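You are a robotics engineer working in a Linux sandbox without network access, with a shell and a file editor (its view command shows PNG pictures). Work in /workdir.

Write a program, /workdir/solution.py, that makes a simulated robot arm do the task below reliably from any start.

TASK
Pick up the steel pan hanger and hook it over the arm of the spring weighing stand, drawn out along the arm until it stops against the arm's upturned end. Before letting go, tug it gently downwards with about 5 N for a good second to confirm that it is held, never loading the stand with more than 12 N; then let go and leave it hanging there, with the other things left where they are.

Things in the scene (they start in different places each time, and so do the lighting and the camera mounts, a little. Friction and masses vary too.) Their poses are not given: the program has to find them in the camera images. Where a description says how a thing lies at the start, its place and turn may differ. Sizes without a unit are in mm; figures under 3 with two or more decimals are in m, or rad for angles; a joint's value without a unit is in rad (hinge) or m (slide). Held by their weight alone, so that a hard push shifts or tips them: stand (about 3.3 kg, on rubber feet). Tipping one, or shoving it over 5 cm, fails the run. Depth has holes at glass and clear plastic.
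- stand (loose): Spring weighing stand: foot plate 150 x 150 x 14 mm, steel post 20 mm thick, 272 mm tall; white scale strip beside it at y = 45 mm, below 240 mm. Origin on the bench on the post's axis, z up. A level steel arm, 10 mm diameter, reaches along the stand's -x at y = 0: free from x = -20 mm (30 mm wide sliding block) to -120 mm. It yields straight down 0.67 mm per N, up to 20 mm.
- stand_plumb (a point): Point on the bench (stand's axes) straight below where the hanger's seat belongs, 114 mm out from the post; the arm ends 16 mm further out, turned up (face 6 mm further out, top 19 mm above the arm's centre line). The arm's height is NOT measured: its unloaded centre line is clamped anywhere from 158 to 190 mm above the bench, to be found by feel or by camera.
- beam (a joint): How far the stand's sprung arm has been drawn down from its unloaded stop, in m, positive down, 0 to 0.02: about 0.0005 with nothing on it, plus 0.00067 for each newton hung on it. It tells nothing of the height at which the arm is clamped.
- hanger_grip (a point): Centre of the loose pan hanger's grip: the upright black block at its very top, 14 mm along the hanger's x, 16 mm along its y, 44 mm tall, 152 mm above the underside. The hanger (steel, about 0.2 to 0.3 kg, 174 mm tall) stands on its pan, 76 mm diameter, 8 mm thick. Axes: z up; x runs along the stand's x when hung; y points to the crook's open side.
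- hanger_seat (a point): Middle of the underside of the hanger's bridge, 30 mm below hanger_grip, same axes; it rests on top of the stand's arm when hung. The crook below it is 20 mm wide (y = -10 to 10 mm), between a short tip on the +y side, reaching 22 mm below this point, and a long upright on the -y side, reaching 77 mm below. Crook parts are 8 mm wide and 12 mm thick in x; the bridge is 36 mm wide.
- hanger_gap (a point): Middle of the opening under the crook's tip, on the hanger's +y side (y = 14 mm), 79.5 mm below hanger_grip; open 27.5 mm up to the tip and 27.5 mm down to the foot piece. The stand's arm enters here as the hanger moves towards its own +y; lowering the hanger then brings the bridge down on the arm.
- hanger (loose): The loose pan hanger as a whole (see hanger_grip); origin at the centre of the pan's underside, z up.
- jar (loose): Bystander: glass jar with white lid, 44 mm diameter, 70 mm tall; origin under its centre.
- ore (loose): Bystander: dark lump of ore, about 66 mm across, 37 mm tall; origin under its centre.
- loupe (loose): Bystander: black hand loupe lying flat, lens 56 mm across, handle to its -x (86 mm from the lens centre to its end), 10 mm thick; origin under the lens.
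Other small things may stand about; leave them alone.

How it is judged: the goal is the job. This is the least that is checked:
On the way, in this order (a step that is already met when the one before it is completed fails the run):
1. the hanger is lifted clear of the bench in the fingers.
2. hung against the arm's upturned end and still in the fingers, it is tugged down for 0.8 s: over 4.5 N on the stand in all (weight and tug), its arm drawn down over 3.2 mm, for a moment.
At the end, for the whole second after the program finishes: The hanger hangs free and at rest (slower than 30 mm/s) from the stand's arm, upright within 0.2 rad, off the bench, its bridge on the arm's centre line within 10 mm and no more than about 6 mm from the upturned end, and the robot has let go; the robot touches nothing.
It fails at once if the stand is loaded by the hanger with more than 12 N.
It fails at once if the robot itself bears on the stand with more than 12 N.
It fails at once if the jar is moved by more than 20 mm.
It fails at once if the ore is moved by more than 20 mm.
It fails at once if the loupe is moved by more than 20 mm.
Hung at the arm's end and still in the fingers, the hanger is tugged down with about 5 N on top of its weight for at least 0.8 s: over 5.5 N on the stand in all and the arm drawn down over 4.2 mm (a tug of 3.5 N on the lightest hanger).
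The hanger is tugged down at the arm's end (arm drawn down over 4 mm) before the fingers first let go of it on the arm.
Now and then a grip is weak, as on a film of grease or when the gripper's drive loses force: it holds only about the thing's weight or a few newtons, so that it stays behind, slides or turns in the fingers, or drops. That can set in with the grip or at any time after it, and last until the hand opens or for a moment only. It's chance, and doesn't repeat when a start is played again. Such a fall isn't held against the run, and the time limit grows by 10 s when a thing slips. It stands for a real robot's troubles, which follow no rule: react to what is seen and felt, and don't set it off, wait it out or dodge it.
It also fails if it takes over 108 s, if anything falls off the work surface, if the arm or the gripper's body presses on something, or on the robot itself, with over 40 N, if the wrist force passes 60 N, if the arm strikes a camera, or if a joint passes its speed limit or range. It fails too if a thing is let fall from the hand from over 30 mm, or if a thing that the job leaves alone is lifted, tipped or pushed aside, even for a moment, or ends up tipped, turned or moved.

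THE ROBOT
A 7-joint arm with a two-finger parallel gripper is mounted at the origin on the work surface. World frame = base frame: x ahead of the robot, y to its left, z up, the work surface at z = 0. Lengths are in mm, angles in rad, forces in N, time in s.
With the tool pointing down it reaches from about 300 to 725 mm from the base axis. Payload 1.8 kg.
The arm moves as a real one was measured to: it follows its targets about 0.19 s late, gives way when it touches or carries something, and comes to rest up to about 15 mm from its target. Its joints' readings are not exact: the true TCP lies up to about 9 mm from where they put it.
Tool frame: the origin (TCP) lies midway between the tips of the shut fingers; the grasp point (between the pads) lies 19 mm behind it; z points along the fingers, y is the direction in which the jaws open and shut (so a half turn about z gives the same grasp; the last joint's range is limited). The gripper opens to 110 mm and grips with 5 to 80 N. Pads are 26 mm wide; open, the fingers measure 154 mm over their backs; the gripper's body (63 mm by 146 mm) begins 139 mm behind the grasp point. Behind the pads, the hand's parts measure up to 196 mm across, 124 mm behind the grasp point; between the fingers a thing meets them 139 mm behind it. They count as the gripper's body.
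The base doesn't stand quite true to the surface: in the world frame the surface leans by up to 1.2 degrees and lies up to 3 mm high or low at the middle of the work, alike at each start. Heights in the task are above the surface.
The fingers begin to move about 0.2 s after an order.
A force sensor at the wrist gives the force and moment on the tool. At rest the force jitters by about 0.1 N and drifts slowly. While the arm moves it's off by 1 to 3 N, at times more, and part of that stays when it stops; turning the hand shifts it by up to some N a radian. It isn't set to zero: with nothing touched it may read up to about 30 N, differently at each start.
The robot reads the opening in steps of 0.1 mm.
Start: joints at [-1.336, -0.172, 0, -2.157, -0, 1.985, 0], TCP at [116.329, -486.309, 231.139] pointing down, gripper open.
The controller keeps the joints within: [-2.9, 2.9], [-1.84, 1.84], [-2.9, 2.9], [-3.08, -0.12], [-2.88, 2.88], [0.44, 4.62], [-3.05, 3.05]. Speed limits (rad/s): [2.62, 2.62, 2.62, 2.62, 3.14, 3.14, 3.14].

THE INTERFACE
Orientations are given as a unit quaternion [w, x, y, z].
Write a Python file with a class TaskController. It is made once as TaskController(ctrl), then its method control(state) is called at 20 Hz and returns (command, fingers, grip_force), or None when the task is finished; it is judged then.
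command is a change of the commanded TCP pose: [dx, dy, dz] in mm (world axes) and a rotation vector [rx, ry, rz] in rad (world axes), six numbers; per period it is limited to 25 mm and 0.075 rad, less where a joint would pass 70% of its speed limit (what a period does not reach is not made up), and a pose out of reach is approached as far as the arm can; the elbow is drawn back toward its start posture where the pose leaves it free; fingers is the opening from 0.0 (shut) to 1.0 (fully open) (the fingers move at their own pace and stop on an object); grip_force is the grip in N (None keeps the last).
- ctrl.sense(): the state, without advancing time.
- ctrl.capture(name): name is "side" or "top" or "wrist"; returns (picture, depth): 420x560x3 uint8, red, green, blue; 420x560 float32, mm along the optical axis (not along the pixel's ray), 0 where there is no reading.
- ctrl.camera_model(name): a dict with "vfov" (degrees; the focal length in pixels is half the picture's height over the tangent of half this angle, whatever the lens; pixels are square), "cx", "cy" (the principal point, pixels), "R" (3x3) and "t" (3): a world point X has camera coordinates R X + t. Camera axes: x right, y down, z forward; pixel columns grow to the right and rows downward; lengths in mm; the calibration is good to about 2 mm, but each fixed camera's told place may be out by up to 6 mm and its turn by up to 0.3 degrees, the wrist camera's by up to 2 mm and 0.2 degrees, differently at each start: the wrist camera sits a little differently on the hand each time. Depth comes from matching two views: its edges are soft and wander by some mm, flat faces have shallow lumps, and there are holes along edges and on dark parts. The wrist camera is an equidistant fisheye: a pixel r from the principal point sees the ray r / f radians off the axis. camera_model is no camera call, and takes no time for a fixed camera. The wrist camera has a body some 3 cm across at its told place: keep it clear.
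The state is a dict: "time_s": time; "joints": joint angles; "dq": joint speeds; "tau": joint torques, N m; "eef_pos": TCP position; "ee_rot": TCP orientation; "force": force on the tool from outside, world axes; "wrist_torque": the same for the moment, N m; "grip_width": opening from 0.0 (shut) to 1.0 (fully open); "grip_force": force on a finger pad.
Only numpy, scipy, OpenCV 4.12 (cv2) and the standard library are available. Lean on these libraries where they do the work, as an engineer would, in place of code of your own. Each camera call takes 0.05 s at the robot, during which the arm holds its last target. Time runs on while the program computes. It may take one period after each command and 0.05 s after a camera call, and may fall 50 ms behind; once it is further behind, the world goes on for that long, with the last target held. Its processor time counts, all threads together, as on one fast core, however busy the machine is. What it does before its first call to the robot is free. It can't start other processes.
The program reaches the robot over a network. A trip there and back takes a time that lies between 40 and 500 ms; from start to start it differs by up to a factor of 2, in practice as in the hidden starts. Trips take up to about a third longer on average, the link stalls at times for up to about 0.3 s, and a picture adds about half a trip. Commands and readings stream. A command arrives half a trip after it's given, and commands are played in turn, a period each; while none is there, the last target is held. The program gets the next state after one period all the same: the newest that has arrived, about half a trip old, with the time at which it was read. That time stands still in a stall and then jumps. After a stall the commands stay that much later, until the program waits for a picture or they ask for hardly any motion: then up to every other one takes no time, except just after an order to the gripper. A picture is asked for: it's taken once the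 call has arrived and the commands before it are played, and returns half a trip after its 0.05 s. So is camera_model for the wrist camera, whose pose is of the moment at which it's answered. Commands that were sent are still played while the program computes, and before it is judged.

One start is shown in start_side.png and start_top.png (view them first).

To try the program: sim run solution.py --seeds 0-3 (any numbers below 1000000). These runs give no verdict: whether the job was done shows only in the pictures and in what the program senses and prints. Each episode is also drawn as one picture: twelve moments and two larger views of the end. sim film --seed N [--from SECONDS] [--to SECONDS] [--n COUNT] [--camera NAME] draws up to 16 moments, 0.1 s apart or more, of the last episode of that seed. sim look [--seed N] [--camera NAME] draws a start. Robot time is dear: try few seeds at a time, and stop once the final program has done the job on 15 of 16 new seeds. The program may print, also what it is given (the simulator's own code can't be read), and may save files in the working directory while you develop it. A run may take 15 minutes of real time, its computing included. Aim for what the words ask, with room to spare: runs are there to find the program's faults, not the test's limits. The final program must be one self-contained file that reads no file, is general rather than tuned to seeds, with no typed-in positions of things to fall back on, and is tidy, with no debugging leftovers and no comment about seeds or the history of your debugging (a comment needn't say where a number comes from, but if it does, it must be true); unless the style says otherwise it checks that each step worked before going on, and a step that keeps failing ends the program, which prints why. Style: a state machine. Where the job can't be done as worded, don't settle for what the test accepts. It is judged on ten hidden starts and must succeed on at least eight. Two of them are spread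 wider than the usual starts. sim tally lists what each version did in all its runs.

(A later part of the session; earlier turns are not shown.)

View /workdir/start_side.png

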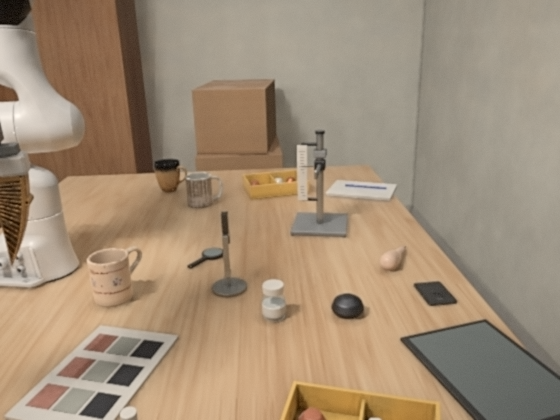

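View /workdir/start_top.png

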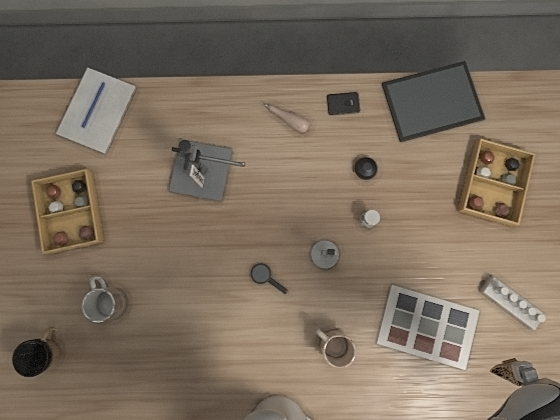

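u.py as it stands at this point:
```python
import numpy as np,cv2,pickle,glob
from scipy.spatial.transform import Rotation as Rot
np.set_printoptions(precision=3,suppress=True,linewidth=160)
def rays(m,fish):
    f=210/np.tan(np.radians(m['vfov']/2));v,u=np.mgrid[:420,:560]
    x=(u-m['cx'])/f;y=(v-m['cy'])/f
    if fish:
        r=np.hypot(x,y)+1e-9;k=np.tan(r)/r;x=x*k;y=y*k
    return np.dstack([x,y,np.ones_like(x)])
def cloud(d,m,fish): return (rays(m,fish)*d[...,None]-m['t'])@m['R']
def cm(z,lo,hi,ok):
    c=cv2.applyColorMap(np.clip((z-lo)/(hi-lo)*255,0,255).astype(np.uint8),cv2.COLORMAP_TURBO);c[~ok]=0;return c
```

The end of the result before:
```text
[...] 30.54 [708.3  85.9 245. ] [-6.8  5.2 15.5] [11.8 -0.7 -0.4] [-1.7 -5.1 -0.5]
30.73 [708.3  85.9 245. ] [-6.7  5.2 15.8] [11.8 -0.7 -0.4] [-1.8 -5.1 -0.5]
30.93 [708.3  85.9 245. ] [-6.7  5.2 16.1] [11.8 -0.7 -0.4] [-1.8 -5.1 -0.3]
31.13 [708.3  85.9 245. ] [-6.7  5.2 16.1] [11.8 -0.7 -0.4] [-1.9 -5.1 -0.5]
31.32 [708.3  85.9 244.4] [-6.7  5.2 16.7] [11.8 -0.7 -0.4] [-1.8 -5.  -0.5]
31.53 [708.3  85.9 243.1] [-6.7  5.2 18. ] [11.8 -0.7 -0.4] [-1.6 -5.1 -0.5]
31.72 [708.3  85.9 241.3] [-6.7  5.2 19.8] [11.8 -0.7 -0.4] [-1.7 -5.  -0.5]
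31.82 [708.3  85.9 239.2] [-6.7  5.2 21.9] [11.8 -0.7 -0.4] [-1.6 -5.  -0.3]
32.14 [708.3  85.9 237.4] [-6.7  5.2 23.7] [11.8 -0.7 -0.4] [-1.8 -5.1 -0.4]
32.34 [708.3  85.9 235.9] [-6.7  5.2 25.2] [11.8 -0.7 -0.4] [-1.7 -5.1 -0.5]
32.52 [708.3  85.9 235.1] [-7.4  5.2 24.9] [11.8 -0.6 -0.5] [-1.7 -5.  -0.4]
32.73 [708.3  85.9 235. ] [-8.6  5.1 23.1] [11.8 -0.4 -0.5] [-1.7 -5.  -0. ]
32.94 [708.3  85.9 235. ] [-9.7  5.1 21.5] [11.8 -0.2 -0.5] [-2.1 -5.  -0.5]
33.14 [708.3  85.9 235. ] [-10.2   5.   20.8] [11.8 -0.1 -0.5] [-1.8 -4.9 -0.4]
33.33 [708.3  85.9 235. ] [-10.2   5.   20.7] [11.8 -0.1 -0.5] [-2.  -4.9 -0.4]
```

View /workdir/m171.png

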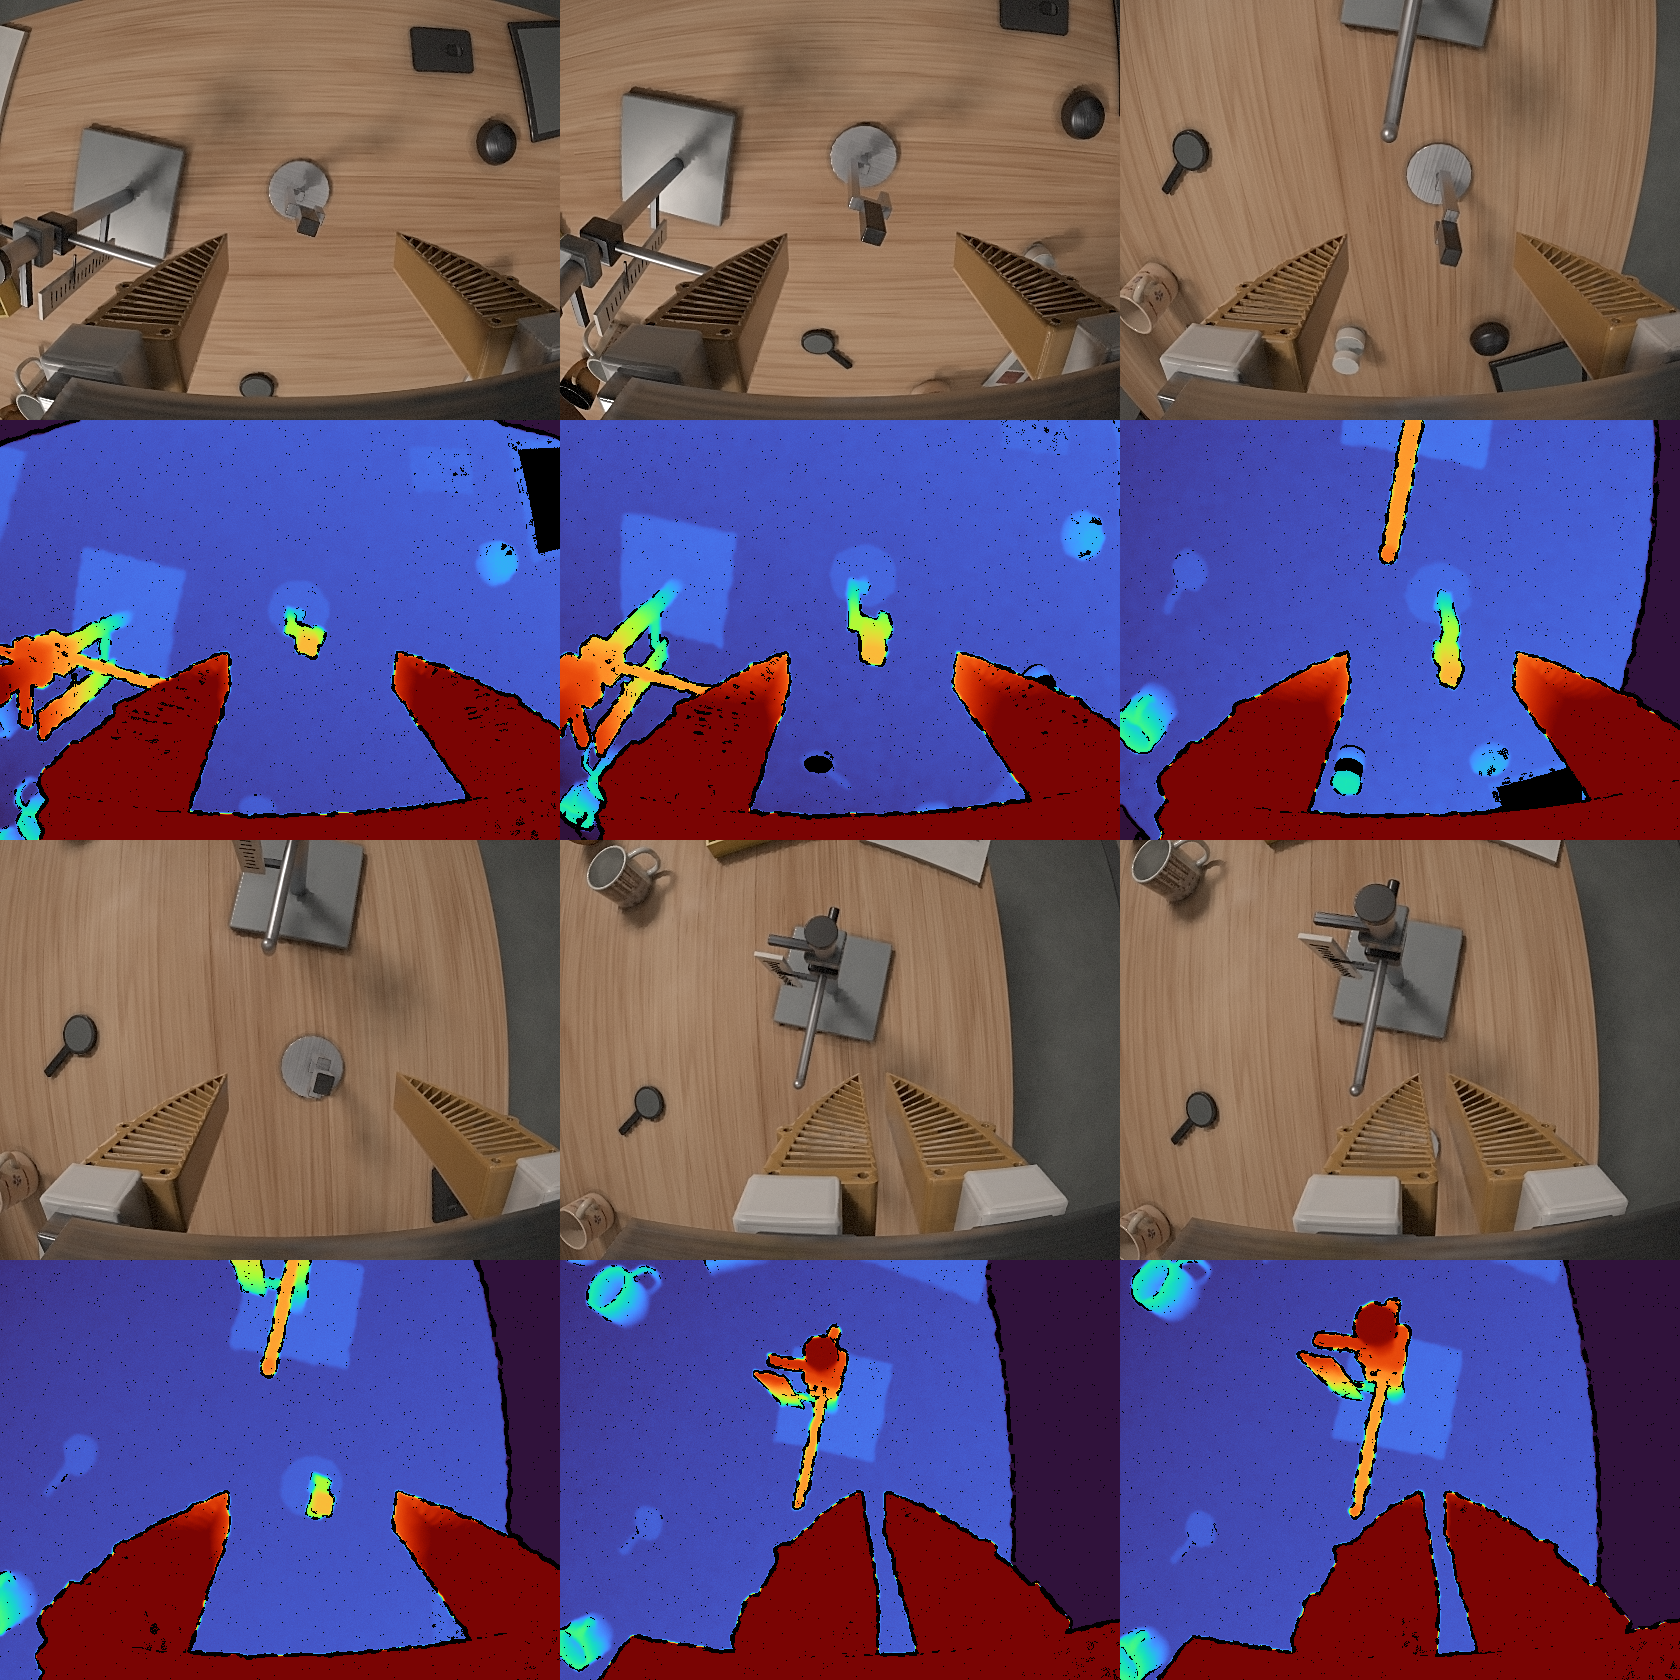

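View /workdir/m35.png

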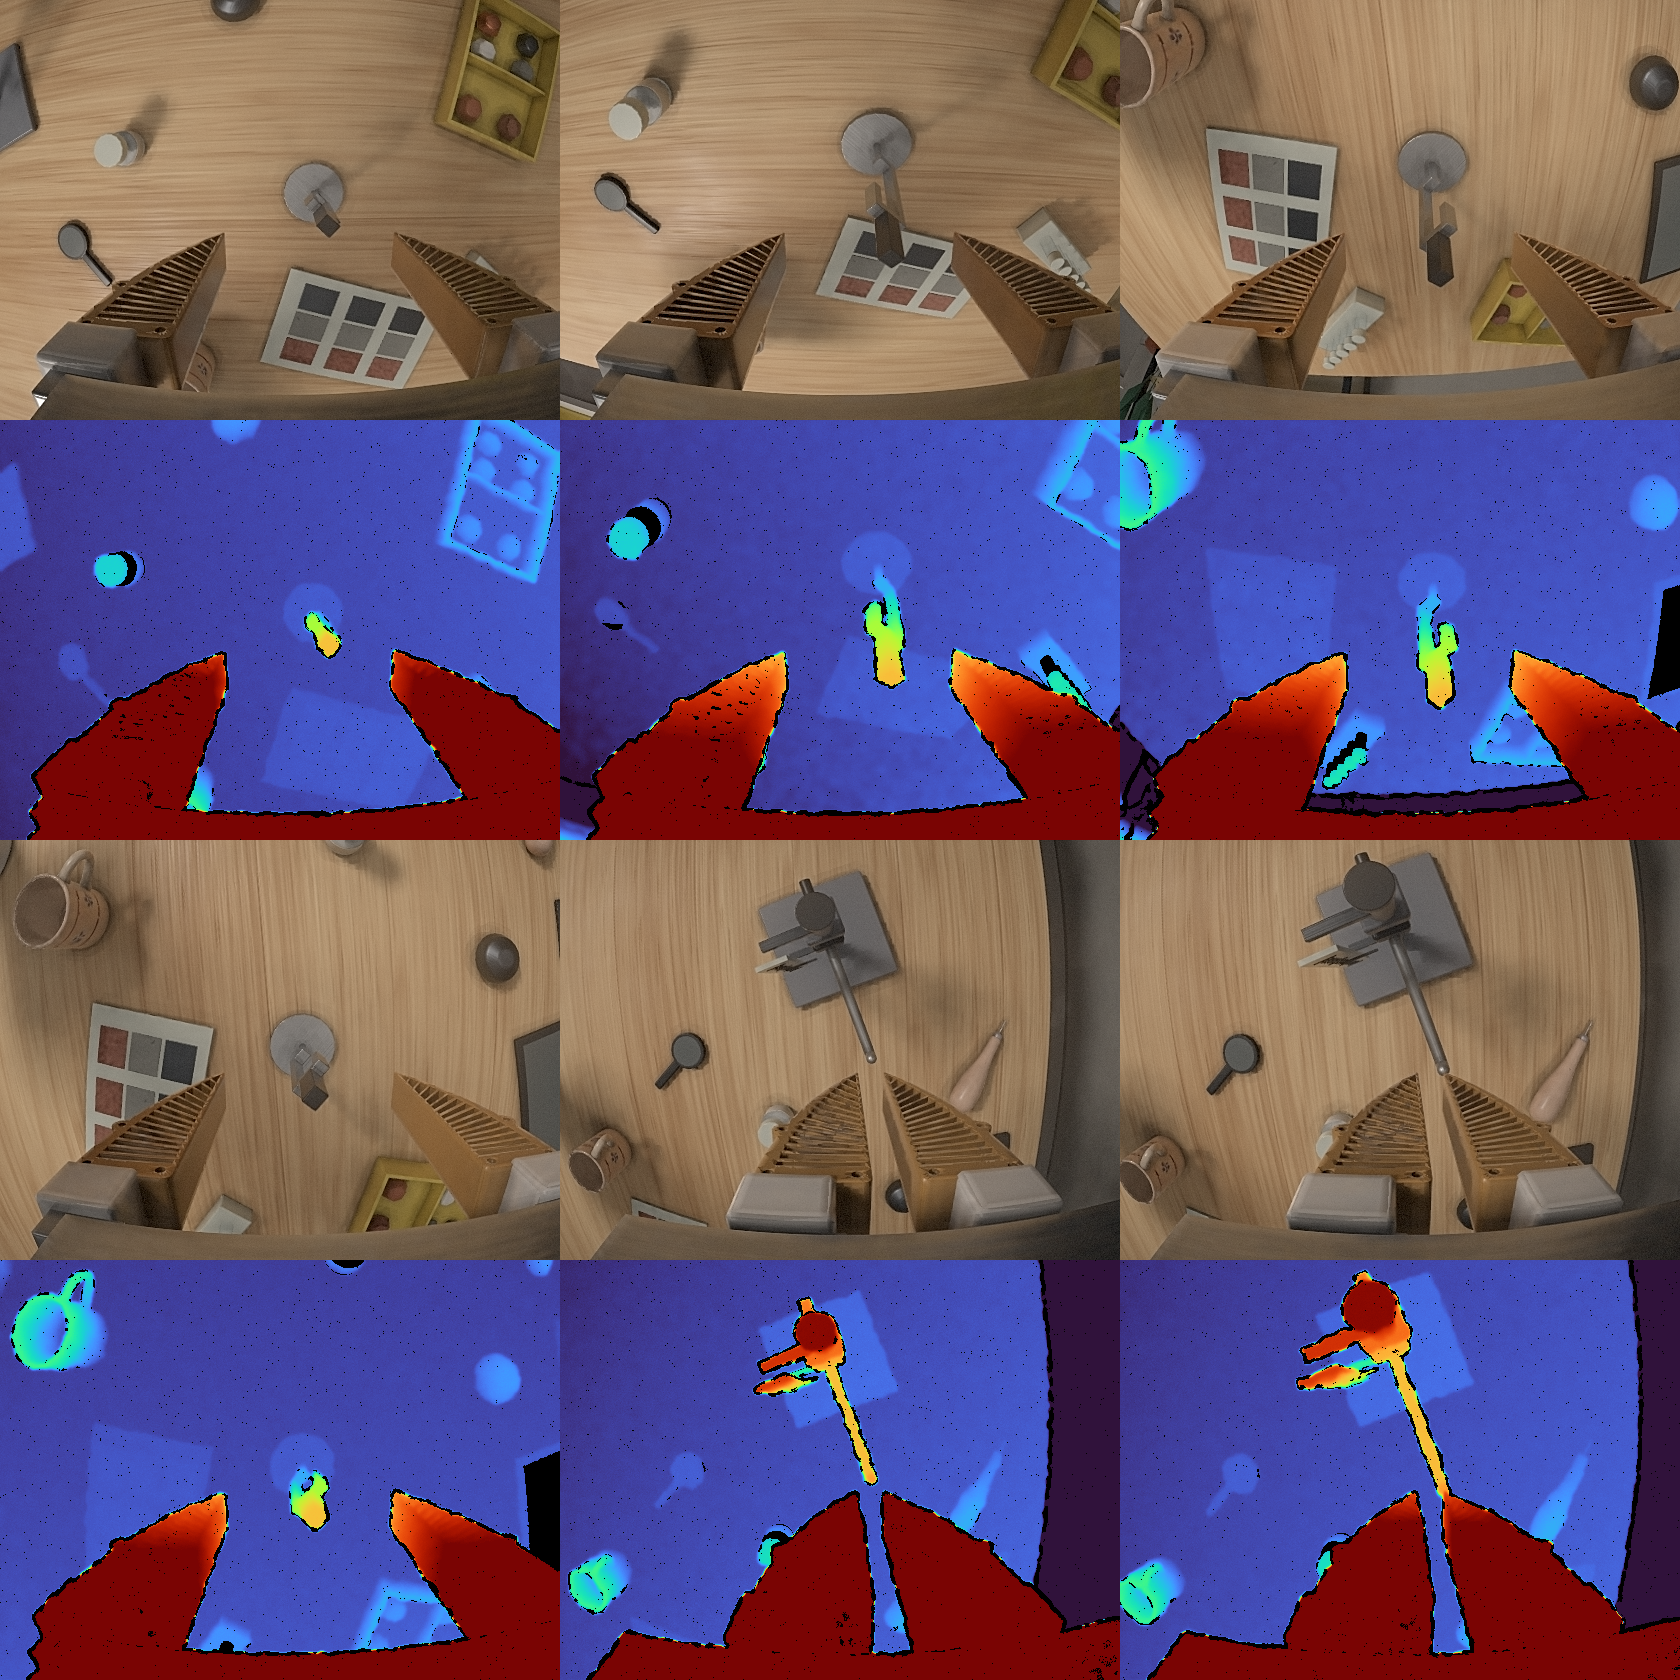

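```bash
cd /workdir; cat > t3.py <<'E'
from u import *
log,pics=pickle.load(open(f'data/q305.pkl','rb'))
for i,(st,p,q) in enumerate(log):
    if i%5==0 and i>60: print('%.2f'%st['time_s'],p.round(1),(st['eef_pos']-p).round(1),np.degrees((Rot.from_quat(st['ee_rot'],scalar_first=True)*Rot.from_quat(q).inv()).as_rotvec()).round(1),(st['force']-log[0][0]['force']).round(1))
for k in ['171','35','305']:
  log,pics=pickle.load(open(f'data/q{k}.pkl','rb'))
  for tag,(im,D),m,st in pics[1:]:
    R=Rot.from_quat(st['ee_rot'],scalar_first=True).as_matrix()
    P=cloud(D,m,True);B=P[(D>0)&(abs(P[...,2])<20)]
    for th in (10,4,3,3):
        A=np.c_[B[:,:2]-[500,0],np.ones(len(B))];c=np.linalg.lstsq(A,B[:,2],rcond=None)[0];B=B[abs(A@c-B[:,2])<th]
    T=P[(D>0)&(abs(P[...,2]-170)<6)&(np.linalg.norm(P[...,:2]-st['eef_pos'][:2],axis=2)<45)]
    print(k,tag,R.T@(-m['R'].T@m['t']-st['eef_pos']),c*[57,57,1],T.mean(0) if len(T) else '',st['joints'])
E
python3 t3.py
```

```text
3.47 [ 512.8 -251.2  240. ] [ 5.   5.  -1.6] [ 0.1 -1.4 -1.1] [-0.   0.8  0. ]
3.73 [ 512.8 -251.2  240. ] [ 4.8  3.2 -1.5] [ 0.1 -1.3 -0.9] [-0.4  0.6  0.4]
3.98 [ 512.8 -251.2  240. ] [ 4.8  3.  -1.4] [ 0.1 -1.3 -0.9] [-0.2  0.7  0.3]
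4.77 [ 516.6 -251.2  230.6] [1.1 3.  7.9] [ 0.  -6.1 -0.9] [-0.1  0.9  0.3]
5.01 [ 527.1 -251.2  204.2] [-10.7   3.5  34.1] [ -0.  -19.4  -0.8] [-0.3  0.3 -0.2]
5.28 [ 532.8 -251.2  190. ] [-26.9   8.7  41.5] [  0.4 -18.4   0.5] [-1.2  0.8  1.1]
5.52 [ 532.8 -251.2  190. ] [-24.3  15.2  14. ] [ 1.4 -5.3  1. ] [-1.4  1.3 -0.5]
5.78 [ 532.8 -251.2  190. ] [ -0.9   7.7 -12.8] [ 1.1 -0.9  0.7] [ 1.   0.4 -1.2]
6.02 [ 532.8 -251.2  190. ] [ 2.8  1.8 -6.2] [ 0.4 -0.9  0.2] [-0.3  0.7 -0. ]
6.27 [ 532.8 -251.2  190. ] [ 3.5 -0.8 -2.8] [-0.2 -0.9  0.1] [ 0.2  0.4 -0.3]
7.10 [ 532.3 -250.6  190. ] [ 2.8 -4.1 -2.4] [-1.1 -0.6 -2.3] [-0.2  0.8 -0.3]
7.35 [ 530.7 -249.   190. ] [ 4.4 -5.7 -2.3] [-1.  -0.6 -9. ] [-0.3  0.8 -0.2]
7.60 [ 528.2 -246.5  190. ] [ 8.9 -3.5 -2.3] [ -0.1  -0.4 -16.7] [0.1 0.4 0.3]
7.85 [ 525.1 -243.5  190. ] [13.9 -1.  -3.9] [  0.7   0.1 -23.2] [-0.5  0.1 -0.4]
8.10 [ 521.8 -240.2  190. ] [18.9 -3.2 -4.5] [  0.6  -0.  -26.7] [0.3 0.4 0.8]
8.33 [ 518.6 -236.9  190. ] [21.5 -4.3 -4. ] [  0.6  -0.1 -28.2] [-0.1  0.8 -0. ]
8.59 [ 515.9 -234.2  190. ] [21.5 -3.7 -3.7] [  0.6  -0.  -25.4] [ 0.1  0.9 -1. ]
8.82 [ 513.9 -232.2  190. ] [19.  -3.2 -3.6] [  0.6   0.1 -21.3] [-0.8  0.8 -0.2]
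9.07 [ 512.9 -231.2  190. ] [14.1 -1.6 -3.6] [  0.6   0.2 -14. ] [-1.3  0.8 -0.1]
9.33 [ 512.8 -231.2  190. ] [ 8.8  2.1 -3.3] [ 0.6  0.3 -5.9] [-0.9  0.9 -0.2]
9.60 [ 512.8 -231.2  190. ] [ 3.8  2.8 -2.9] [ 0.5  0.5 -2.1] [-1.1  0.5 -0.3]
9.85 [ 512.8 -231.2  190. ] [ 2.4  2.6 -2.7] [ 0.5  0.6 -1.6] [-1.   0.7 -0.1]
10.09 [ 512.8 -231.2  190. ] [ 2.4  2.5 -2.8] [ 0.5  0.6 -1.5] [-0.9  0.7 -0.1]
11.00 [ 512.8 -233.3  191.1] [ 2.4  4.7 -3.9] [-2.3  0.8 -1.5] [-0.9  0.8 -0.3]
11.23 [ 512.8 -243.4  196.1] [ 2.4 14.6 -8.9] [-15.2   1.9  -1.4] [-1.2  1.2 -0.4]
11.50 [ 512.8 -250.9  199.9] [ -1.4  20.2 -14.5] [-19.5   2.7  -0.6] [-1.3  2.4 -1. ]
11.76 [ 512.8 -251.2  200. ] [-3.5  1.8 -3.7] [-7.9  0.3 -0.9] [-0.8  0.5  0.8]
12.00 [ 512.8 -251.2  200. ] [ -4.3 -10.    2.1] [-2.1 -0.6 -0.9] [-1.3 -0.9  0.7]
12.26 [ 512.8 -251.2  200. ] [ 0.3 -4.  -2. ] [-1.4 -0.5 -0.5] [-0.8  0.5 -0.1]
12.49 [ 512.8 -251.2  200. ] [ 1.  -2.7 -2.1] [-1.4 -0.5 -0.4] [-0.9  0.3 -0. ]
13.30 [ 512.8 -251.2  226.3] [  1.4  -2.3 -28.2] [-1.3 -0.6 -0.3] [-1.3  0.5  0.2]
13.55 [ 512.8 -251.2  282.9] [  1.   -2.1 -83.2] [-1.3 -0.4 -0.3] [-1.3  0.7 -1.3]
13.80 [ 513.9 -244.5  290. ] [  0.9  -9.2 -60. ] [-1.   0.2 -0.4] [-1.1  0.1 -1.1]
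14.06 [ 519.9 -206.8  290. ] [ -2.8 -47.7  -5.3] [-1.2 -0.5 -0.4] [-1.   0.2  2.3]
14.29 [ 529.4 -147.5  290. ] [ -9.2 -98.3   1.4] [-1.2 -0.6  0.3] [-1.2 -0.  -0.4]
14.54 [539.2 -86.1 290. ] [  -7.1 -120.4   -2.5] [-0.8 -0.3  0.7] [-1.9 -0.7 -0.7]
14.80 [546.1 -42.8 290. ] [ -1.5 -95.6  -2.4] [-0.6 -0.2  1. ] [-1.4  0.6  0.1]
15.04 [548.  -31.1 290. ] [  4.1 -46.9  -1. ] [-0.7 -0.3  1.1] [-1.4  0.8  0.3]
15.29 [548.  -31.1 290. ] [ 7.9 -8.6 -1. ] [-0.7 -0.3  1.1] [-1.3  1.6  0.4]
15.56 [548.  -31.1 290. ] [ 8.3 -1.9 -1. ] [-0.7 -0.3  0.9] [-1.4  0.7  0.2]
15.79 [548.  -31.1 290. ] [ 8.2 -3.8 -1. ] [-0.7 -0.3  0.7] [-1.3  0.6  0.1]
16.04 [548.  -31.1 288.3] [ 8.2 -3.7  0.7] [-0.6 -0.3  0.8] [-1.4  0.7  0.2]
16.79 [548.  -31.1 248.8] [ 8.2 -3.4 40.3] [-0.6 -0.3  0.8] [-1.   0.7  0.1]
17.14 [548.  -31.1 235. ] [ 5.6 -3.3 50.5] [-0.6  0.1  0.8] [-1.1  0.9  0.4]
17.40 [548.  -31.1 235. ] [ 2.7 -3.  23.2] [-0.5  0.4  0.8] [-1.1  0.9  0.2]
17.64 [548.  -31.1 235. ] [-1.6 -2.5 -1.9] [-0.4  1.1  0.8] [-1.3  0.5 -0.8]
17.90 [548.  -31.1 235. ] [-1.1 -2.5 -2.2] [-0.4  1.   0.8] [-1.3  0.8  0.1]
18.74 [548.1 -31.1 235. ] [-1.2 -2.4 -2.1] [-0.4  1.   0.8] [-1.   0.9  0.3]
18.97 [549.2 -31.1 235. ] [-2.3 -2.4 -2.2] [-0.4  1.   0.8] [-1.   0.9  0.2]
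19.27 [551.3 -31.1 235. ] [-4.3 -2.4 -2.1] [-0.4  1.   0.8] [-1.2  0.7  0.2]
19.52 [553.8 -31.1 235. ] [-6.7 -2.3 -2.1] [-0.4  1.   0.8] [-1.   0.8  0.2]
19.77 [556.1 -31.1 235. ] [-8.6 -2.3 -2. ] [-0.4  0.9  0.8] [-1.   0.9  0.2]
20.00 [557.6 -31.1 235. ] [-9.6 -2.1 -1.9] [-0.4  0.9  0.8] [-1.1  0.7 -0.1]
20.27 [558.  -31.1 235. ] [-9.  -2.  -0.8] [-0.4  0.7  0.8] [-1.2  0.9 -0.3]
20.52 [558.  -31.1 235. ] [-7.7 -2.  -0.1] [-0.4  0.6  0.8] [-1.3  0.5 -0.1]
20.77 [558.  -31.1 235. ] [-6.8 -2.  -0.4] [-0.4  0.6  0.8] [-1.2  0.8 -0.1]
21.02 [558.  -31.1 235. ] [-6.6 -1.9 -0.4] [-0.4  0.6  0.8] [-1.1  0.8 -0. ]
21.27 [557.1 -31.1 235. ] [-5.7 -2.  -0.4] [-0.4  0.6  0.8] [-1.2  0.5  0. ]
21.52 [555.2 -31.1 235. ] [-3.8 -1.9 -0.4] [-0.4  0.6  0.8] [-1.3  0.5 -0.1]
21.77 [552.7 -31.1 235. ] [-1.4 -2.  -0.4] [-0.4  0.6  0.8] [-1.1  0.6 -0. ]
22.00 [550.4 -31.1 235. ] [ 1.  -2.  -0.4] [-0.4  0.6  0.8] [-1.1  0.6  0.1]
22.27 [548.6 -31.1 235. ] [ 2.8 -2.2 -0.4] [-0.4  0.6  0.8] [-1.2  0.5  0.3]
22.52 [548.  -31.1 235. ] [ 3.4 -2.3 -0.4] [-0.4  0.6  0.8] [-1.   0.5  0. ]
22.77 [548.  -31.1 235. ] [ 3.4 -2.4 -0.4] [-0.4  0.6  0.8] [-1.2  0.4  0. ]
23.01 [548.  -31.1 235. ] [ 3.4 -2.4 -0.4] [-0.4  0.6  0.8] [-1.2  0.6 -0.1]
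23.27 [548.  -31.1 235. ] [ 3.4 -2.4 -0.4] [-0.4  0.6  0.8] [-1.1  0.6 -0. ]
23.52 [548.  -30.4 235. ] [ 3.4 -3.  -0.4] [-0.4  0.6  0.8] [-1.2  0.6  0.1]
23.76 [548.  -28.7 235. ] [ 3.4 -4.7 -0.4] [-0.4  0.6  0.8] [-1.3  0.7  0.2]
24.02 [548.  -26.3 235. ] [ 3.4 -6.3 -0.4] [-0.4  0.6  0.8] [-1.1  0.5  0.2]
24.24 [548.  -23.9 235. ] [ 3.5 -7.1 -0.4] [-0.4  0.6  0.8] [-1.   0.7  0.3]
24.51 [548. -22. 235.] [ 3.6 -6.5 -0.4] [-0.4  0.6  0.8] [-1.1  0.4  0. ]
24.75 [548.  -21.1 235. ] [ 3.7 -5.3 -0.4] [-0.4  0.6  0.8] [-1.3  0.4  0. ]
25.02 [548.  -21.1 235. ] [ 3.8 -3.5 -0.4] [-0.4  0.6  0.8] [-1.1  0.6  0.2]
25.27 [548.  -21.1 235. ] [ 3.9 -2.7 -0.4] [-0.4  0.6  0.8] [-1.   0.6  0.1]
25.52 [548.  -21.1 235. ] [ 3.9 -2.7 -0.4] [-0.4  0.6  0.8] [-1.1  0.5 -0.2]
25.77 [548.  -21.5 235. ] [ 3.9 -2.1 -0.4] [-0.4  0.6  0.8] [-1.   0.5 -0. ]
26.00 [548. -23. 235.] [ 3.9 -0.5 -0.4] [-0.4  0.6  0.8] [-1.   0.5 -0. ]
26.27 [548.  -25.3 235. ] [ 3.9  1.3 -0.4] [-0.4  0.6  0.7] [-1.3  0.5 -0.1]
26.51 [548.  -27.8 235. ] [ 3.8  2.3 -0.4] [-0.4  0.6  0.6] [-1.2  0.6 -0.1]
26.77 [548.  -29.9 235. ] [ 3.7  2.3 -0.4] [-0.4  0.6  0.4] [-1.2  0.3  0.3]
27.02 [548. -31. 235.] [ 3.6  1.4 -0.4] [-0.4  0.6  0.2] [-1.4  0.5 -0.2]
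27.26 [548.  -31.1 235. ] [ 3.5  0.  -0.4] [-0.4  0.6  0. ] [-1.3  0.9  0.2]
27.52 [548.  -31.1 235. ] [ 3.5 -0.6 -0.4] [-0.4  0.6 -0. ] [-1.2  0.6  0. ]
27.77 [548.  -31.1 235. ] [ 3.5 -0.6 -0.4] [-0.4  0.6 -0.1] [-1.3  0.5  0. ]
28.01 [548.  -31.1 235.2] [ 3.5 -0.6 -0.7] [-0.4  0.6 -0.1] [-1.2  0.7  0.1]
28.26 [548.  -31.1 236.6] [ 3.5 -0.6 -2. ] [-0.4  0.6 -0.1] [-1.2  0.6  0.1]
28.52 [548.  -31.1 238.7] [ 3.5 -0.6 -4.2] [-0.4  0.6 -0.1] [-1.1  0.5  0.1]
28.77 [548.  -31.1 241.3] [ 3.5 -0.6 -6.6] [-0.4  0.6 -0.1] [-1.2  0.7  0.3]
29.01 [548.  -31.1 243.4] [ 3.6 -0.6 -7.9] [-0.4  0.5 -0.1] [-1.   0.7  0. ]
29.27 [548.  -31.1 244.8] [ 4.  -0.7 -7. ] [-0.4  0.3 -0.1] [-1.2  0.4  0.1]
29.51 [548.  -31.1 245. ] [ 4.3 -0.7 -5.7] [-0.4  0.1 -0.1] [-1.4  0.7  0.1]
29.76 [548.  -31.1 245. ] [ 4.4 -0.7 -4.8] [-0.4  0.  -0.1] [-1.4  0.7 -0.1]
30.02 [548.  -31.1 245. ] [ 4.5 -0.7 -4.7] [-0.4  0.  -0.1] [-1.5  0.5 -0.1]
30.26 [548.  -31.1 244.9] [ 4.5 -0.7 -4.6] [-0.4  0.  -0.1] [-1.3  0.7 -0.1]
30.51 [548.  -31.1 243.8] [ 4.5 -0.7 -3.5] [-0.4  0.  -0.1] [-1.5  0.6 -0.1]
30.63 [548.  -31.1 241.7] [ 4.5 -0.7 -1.4] [-0.4  0.  -0.1] [-1.6  0.6 -0.1]
31.01 [548.  -31.1 239.2] [ 4.5 -0.7  1.1] [-0.4  0.  -0.1] [-1.4  0.7  0.1]
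31.27 [548.  -31.1 236.9] [ 4.5 -0.7  3.4] [-0.4  0.  -0.1] [-1.1  0.5  0. ]
31.52 [548.  -31.1 235.4] [ 4.5 -0.7  4.9] [-0.4  0.  -0.1] [-1.2  0.4 -0. ]
31.77 [548.  -31.1 235. ] [ 3.8 -0.7  4.6] [-0.4  0.1 -0.1] [-1.1  0.5 -0. ]
32.02 [548.  -31.1 235. ] [ 2.3 -0.6  2.8] [-0.4  0.3 -0.1] [-1.5  0.7  0.1]
32.26 [548.  -31.1 235. ] [ 1.5 -0.5  1.8] [-0.4  0.4 -0.1] [-1.2  0.8 -0. ]
171 above [  78.686  -19.115 -221.016] [ 1.014 -0.801  4.066] [675.615 -14.836 170.31 ] [-0.176  0.358  0.201 -1.472 -0.089  1.839  0.046]
171 tilt [  78.686  -19.139 -221.017] [ 1.029 -0.886  3.741] [676.22  -16.071 170.226] [-0.026  0.96   0.037 -0.51  -0.036  1.22   0.005]
171 tilt90 [  78.696  -19.132 -221.027] [ 1.222 -0.924  5.594] [674.671  -9.409 170.238] [ 0.119  0.409  0.025 -1.47  -0.264  1.799 -1.271]
171 above90 [  78.676  -19.128 -221.023] [ 0.621 -0.947  3.674] [669.881 -14.11  170.706] [-0.125  0.354  0.023 -1.525  0.18   1.854 -1.655]
171 stand [  78.692  -19.132 -221.031] [ 0.803 -0.854  5.28 ] [685.397  87.138 165.856] [-0.032  0.467  0.087 -1.141  0.172  1.641 -1.474]
171 stand2 [  78.696  -19.132 -221.011] [ 0.808 -0.868  5.174] [705.274  70.795 173.461] [-0.032  0.476  0.087 -1.265  0.172  1.743 -1.474]
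35 above [  78.695  -19.145 -221.019] [ 0.026 -1.068 -3.943] [ 453.861 -347.131  172.251] [-0.795 -0.019  0.163 -1.969  0.011  1.97  -0.623]
35 tilt [  78.689  -19.129 -221.006] [ 0.128 -1.638 -6.196] [ 457.021 -346.672  170.442] [-0.527  0.516  0.058 -1.35  -0.238  1.475 -0.444]
35 tilt90 [  78.684  -19.129 -221.02 ] [ 0.742 -0.898  0.324] [ 456.023 -339.033  170.234] [-0.424 -0.109  0.04  -2.288 -0.54   2.227 -1.539]
35 above90 [  78.692  -19.13  -221.015] [ 0.16 -1.04 -3.66] [ 451.292 -344.069  171.83 ] [-0.54   0.009 -0.089 -2.042 -0.019  2.069 -2.114]
35 stand [  78.68   -19.13  -221.023] [ 1.058 -1.044  3.324] [645.058  41.426 171.112] [-0.081  0.247  0.132 -1.498 -0.028  1.761 -1.453]
35 stand2 [  78.701  -19.126 -221.035] [ 1.051 -0.968  3.325] [644.138  42.443 171.374] [-0.035  0.279  0.08  -1.588 -0.028  1.85  -1.453]
305 above [  78.686  -19.134 -221.012] [ 0.335 -1.224 -2.012] [ 514.599 -258.786  171.643] [-0.642  0.029  0.191 -1.912  0.005  1.959 -0.437]
305 tilt [  78.682  -19.134 -221.029] [ 0.412 -1.81  -4.144] [ 516.356 -259.853  169.975] [-0.384  0.636  0.06  -1.149 -0.194  1.372 -0.323]
305 tilt90 [  78.697  -19.132 -221.014] [ 1.156 -0.832  2.305] [ 517.277 -251.986  170.058] [-0.245  0.012  0.053 -2.13  -0.521  2.111 -1.389]
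305 above90 [  78.681  -19.132 -221.023] [ 0.541 -0.98  -0.949] [ 513.243 -256.021  170.996] [-0.378  0.052 -0.072 -1.987 -0.015  2.058 -1.938]
305 stand [  78.69   -19.133 -221.012] [ 1.021 -0.964  3.497]  [-0.164 -0.025  0.107 -1.844 -0.008  1.825 -1.569]
305 stand2 [  78.687  -19.132 -221.006] [ 1.022 -0.922  3.437] [545.795 -53.369 169.62 ] [-0.125 -0.011  0.069 -1.965 -0.008  1.937 -1.568]
```

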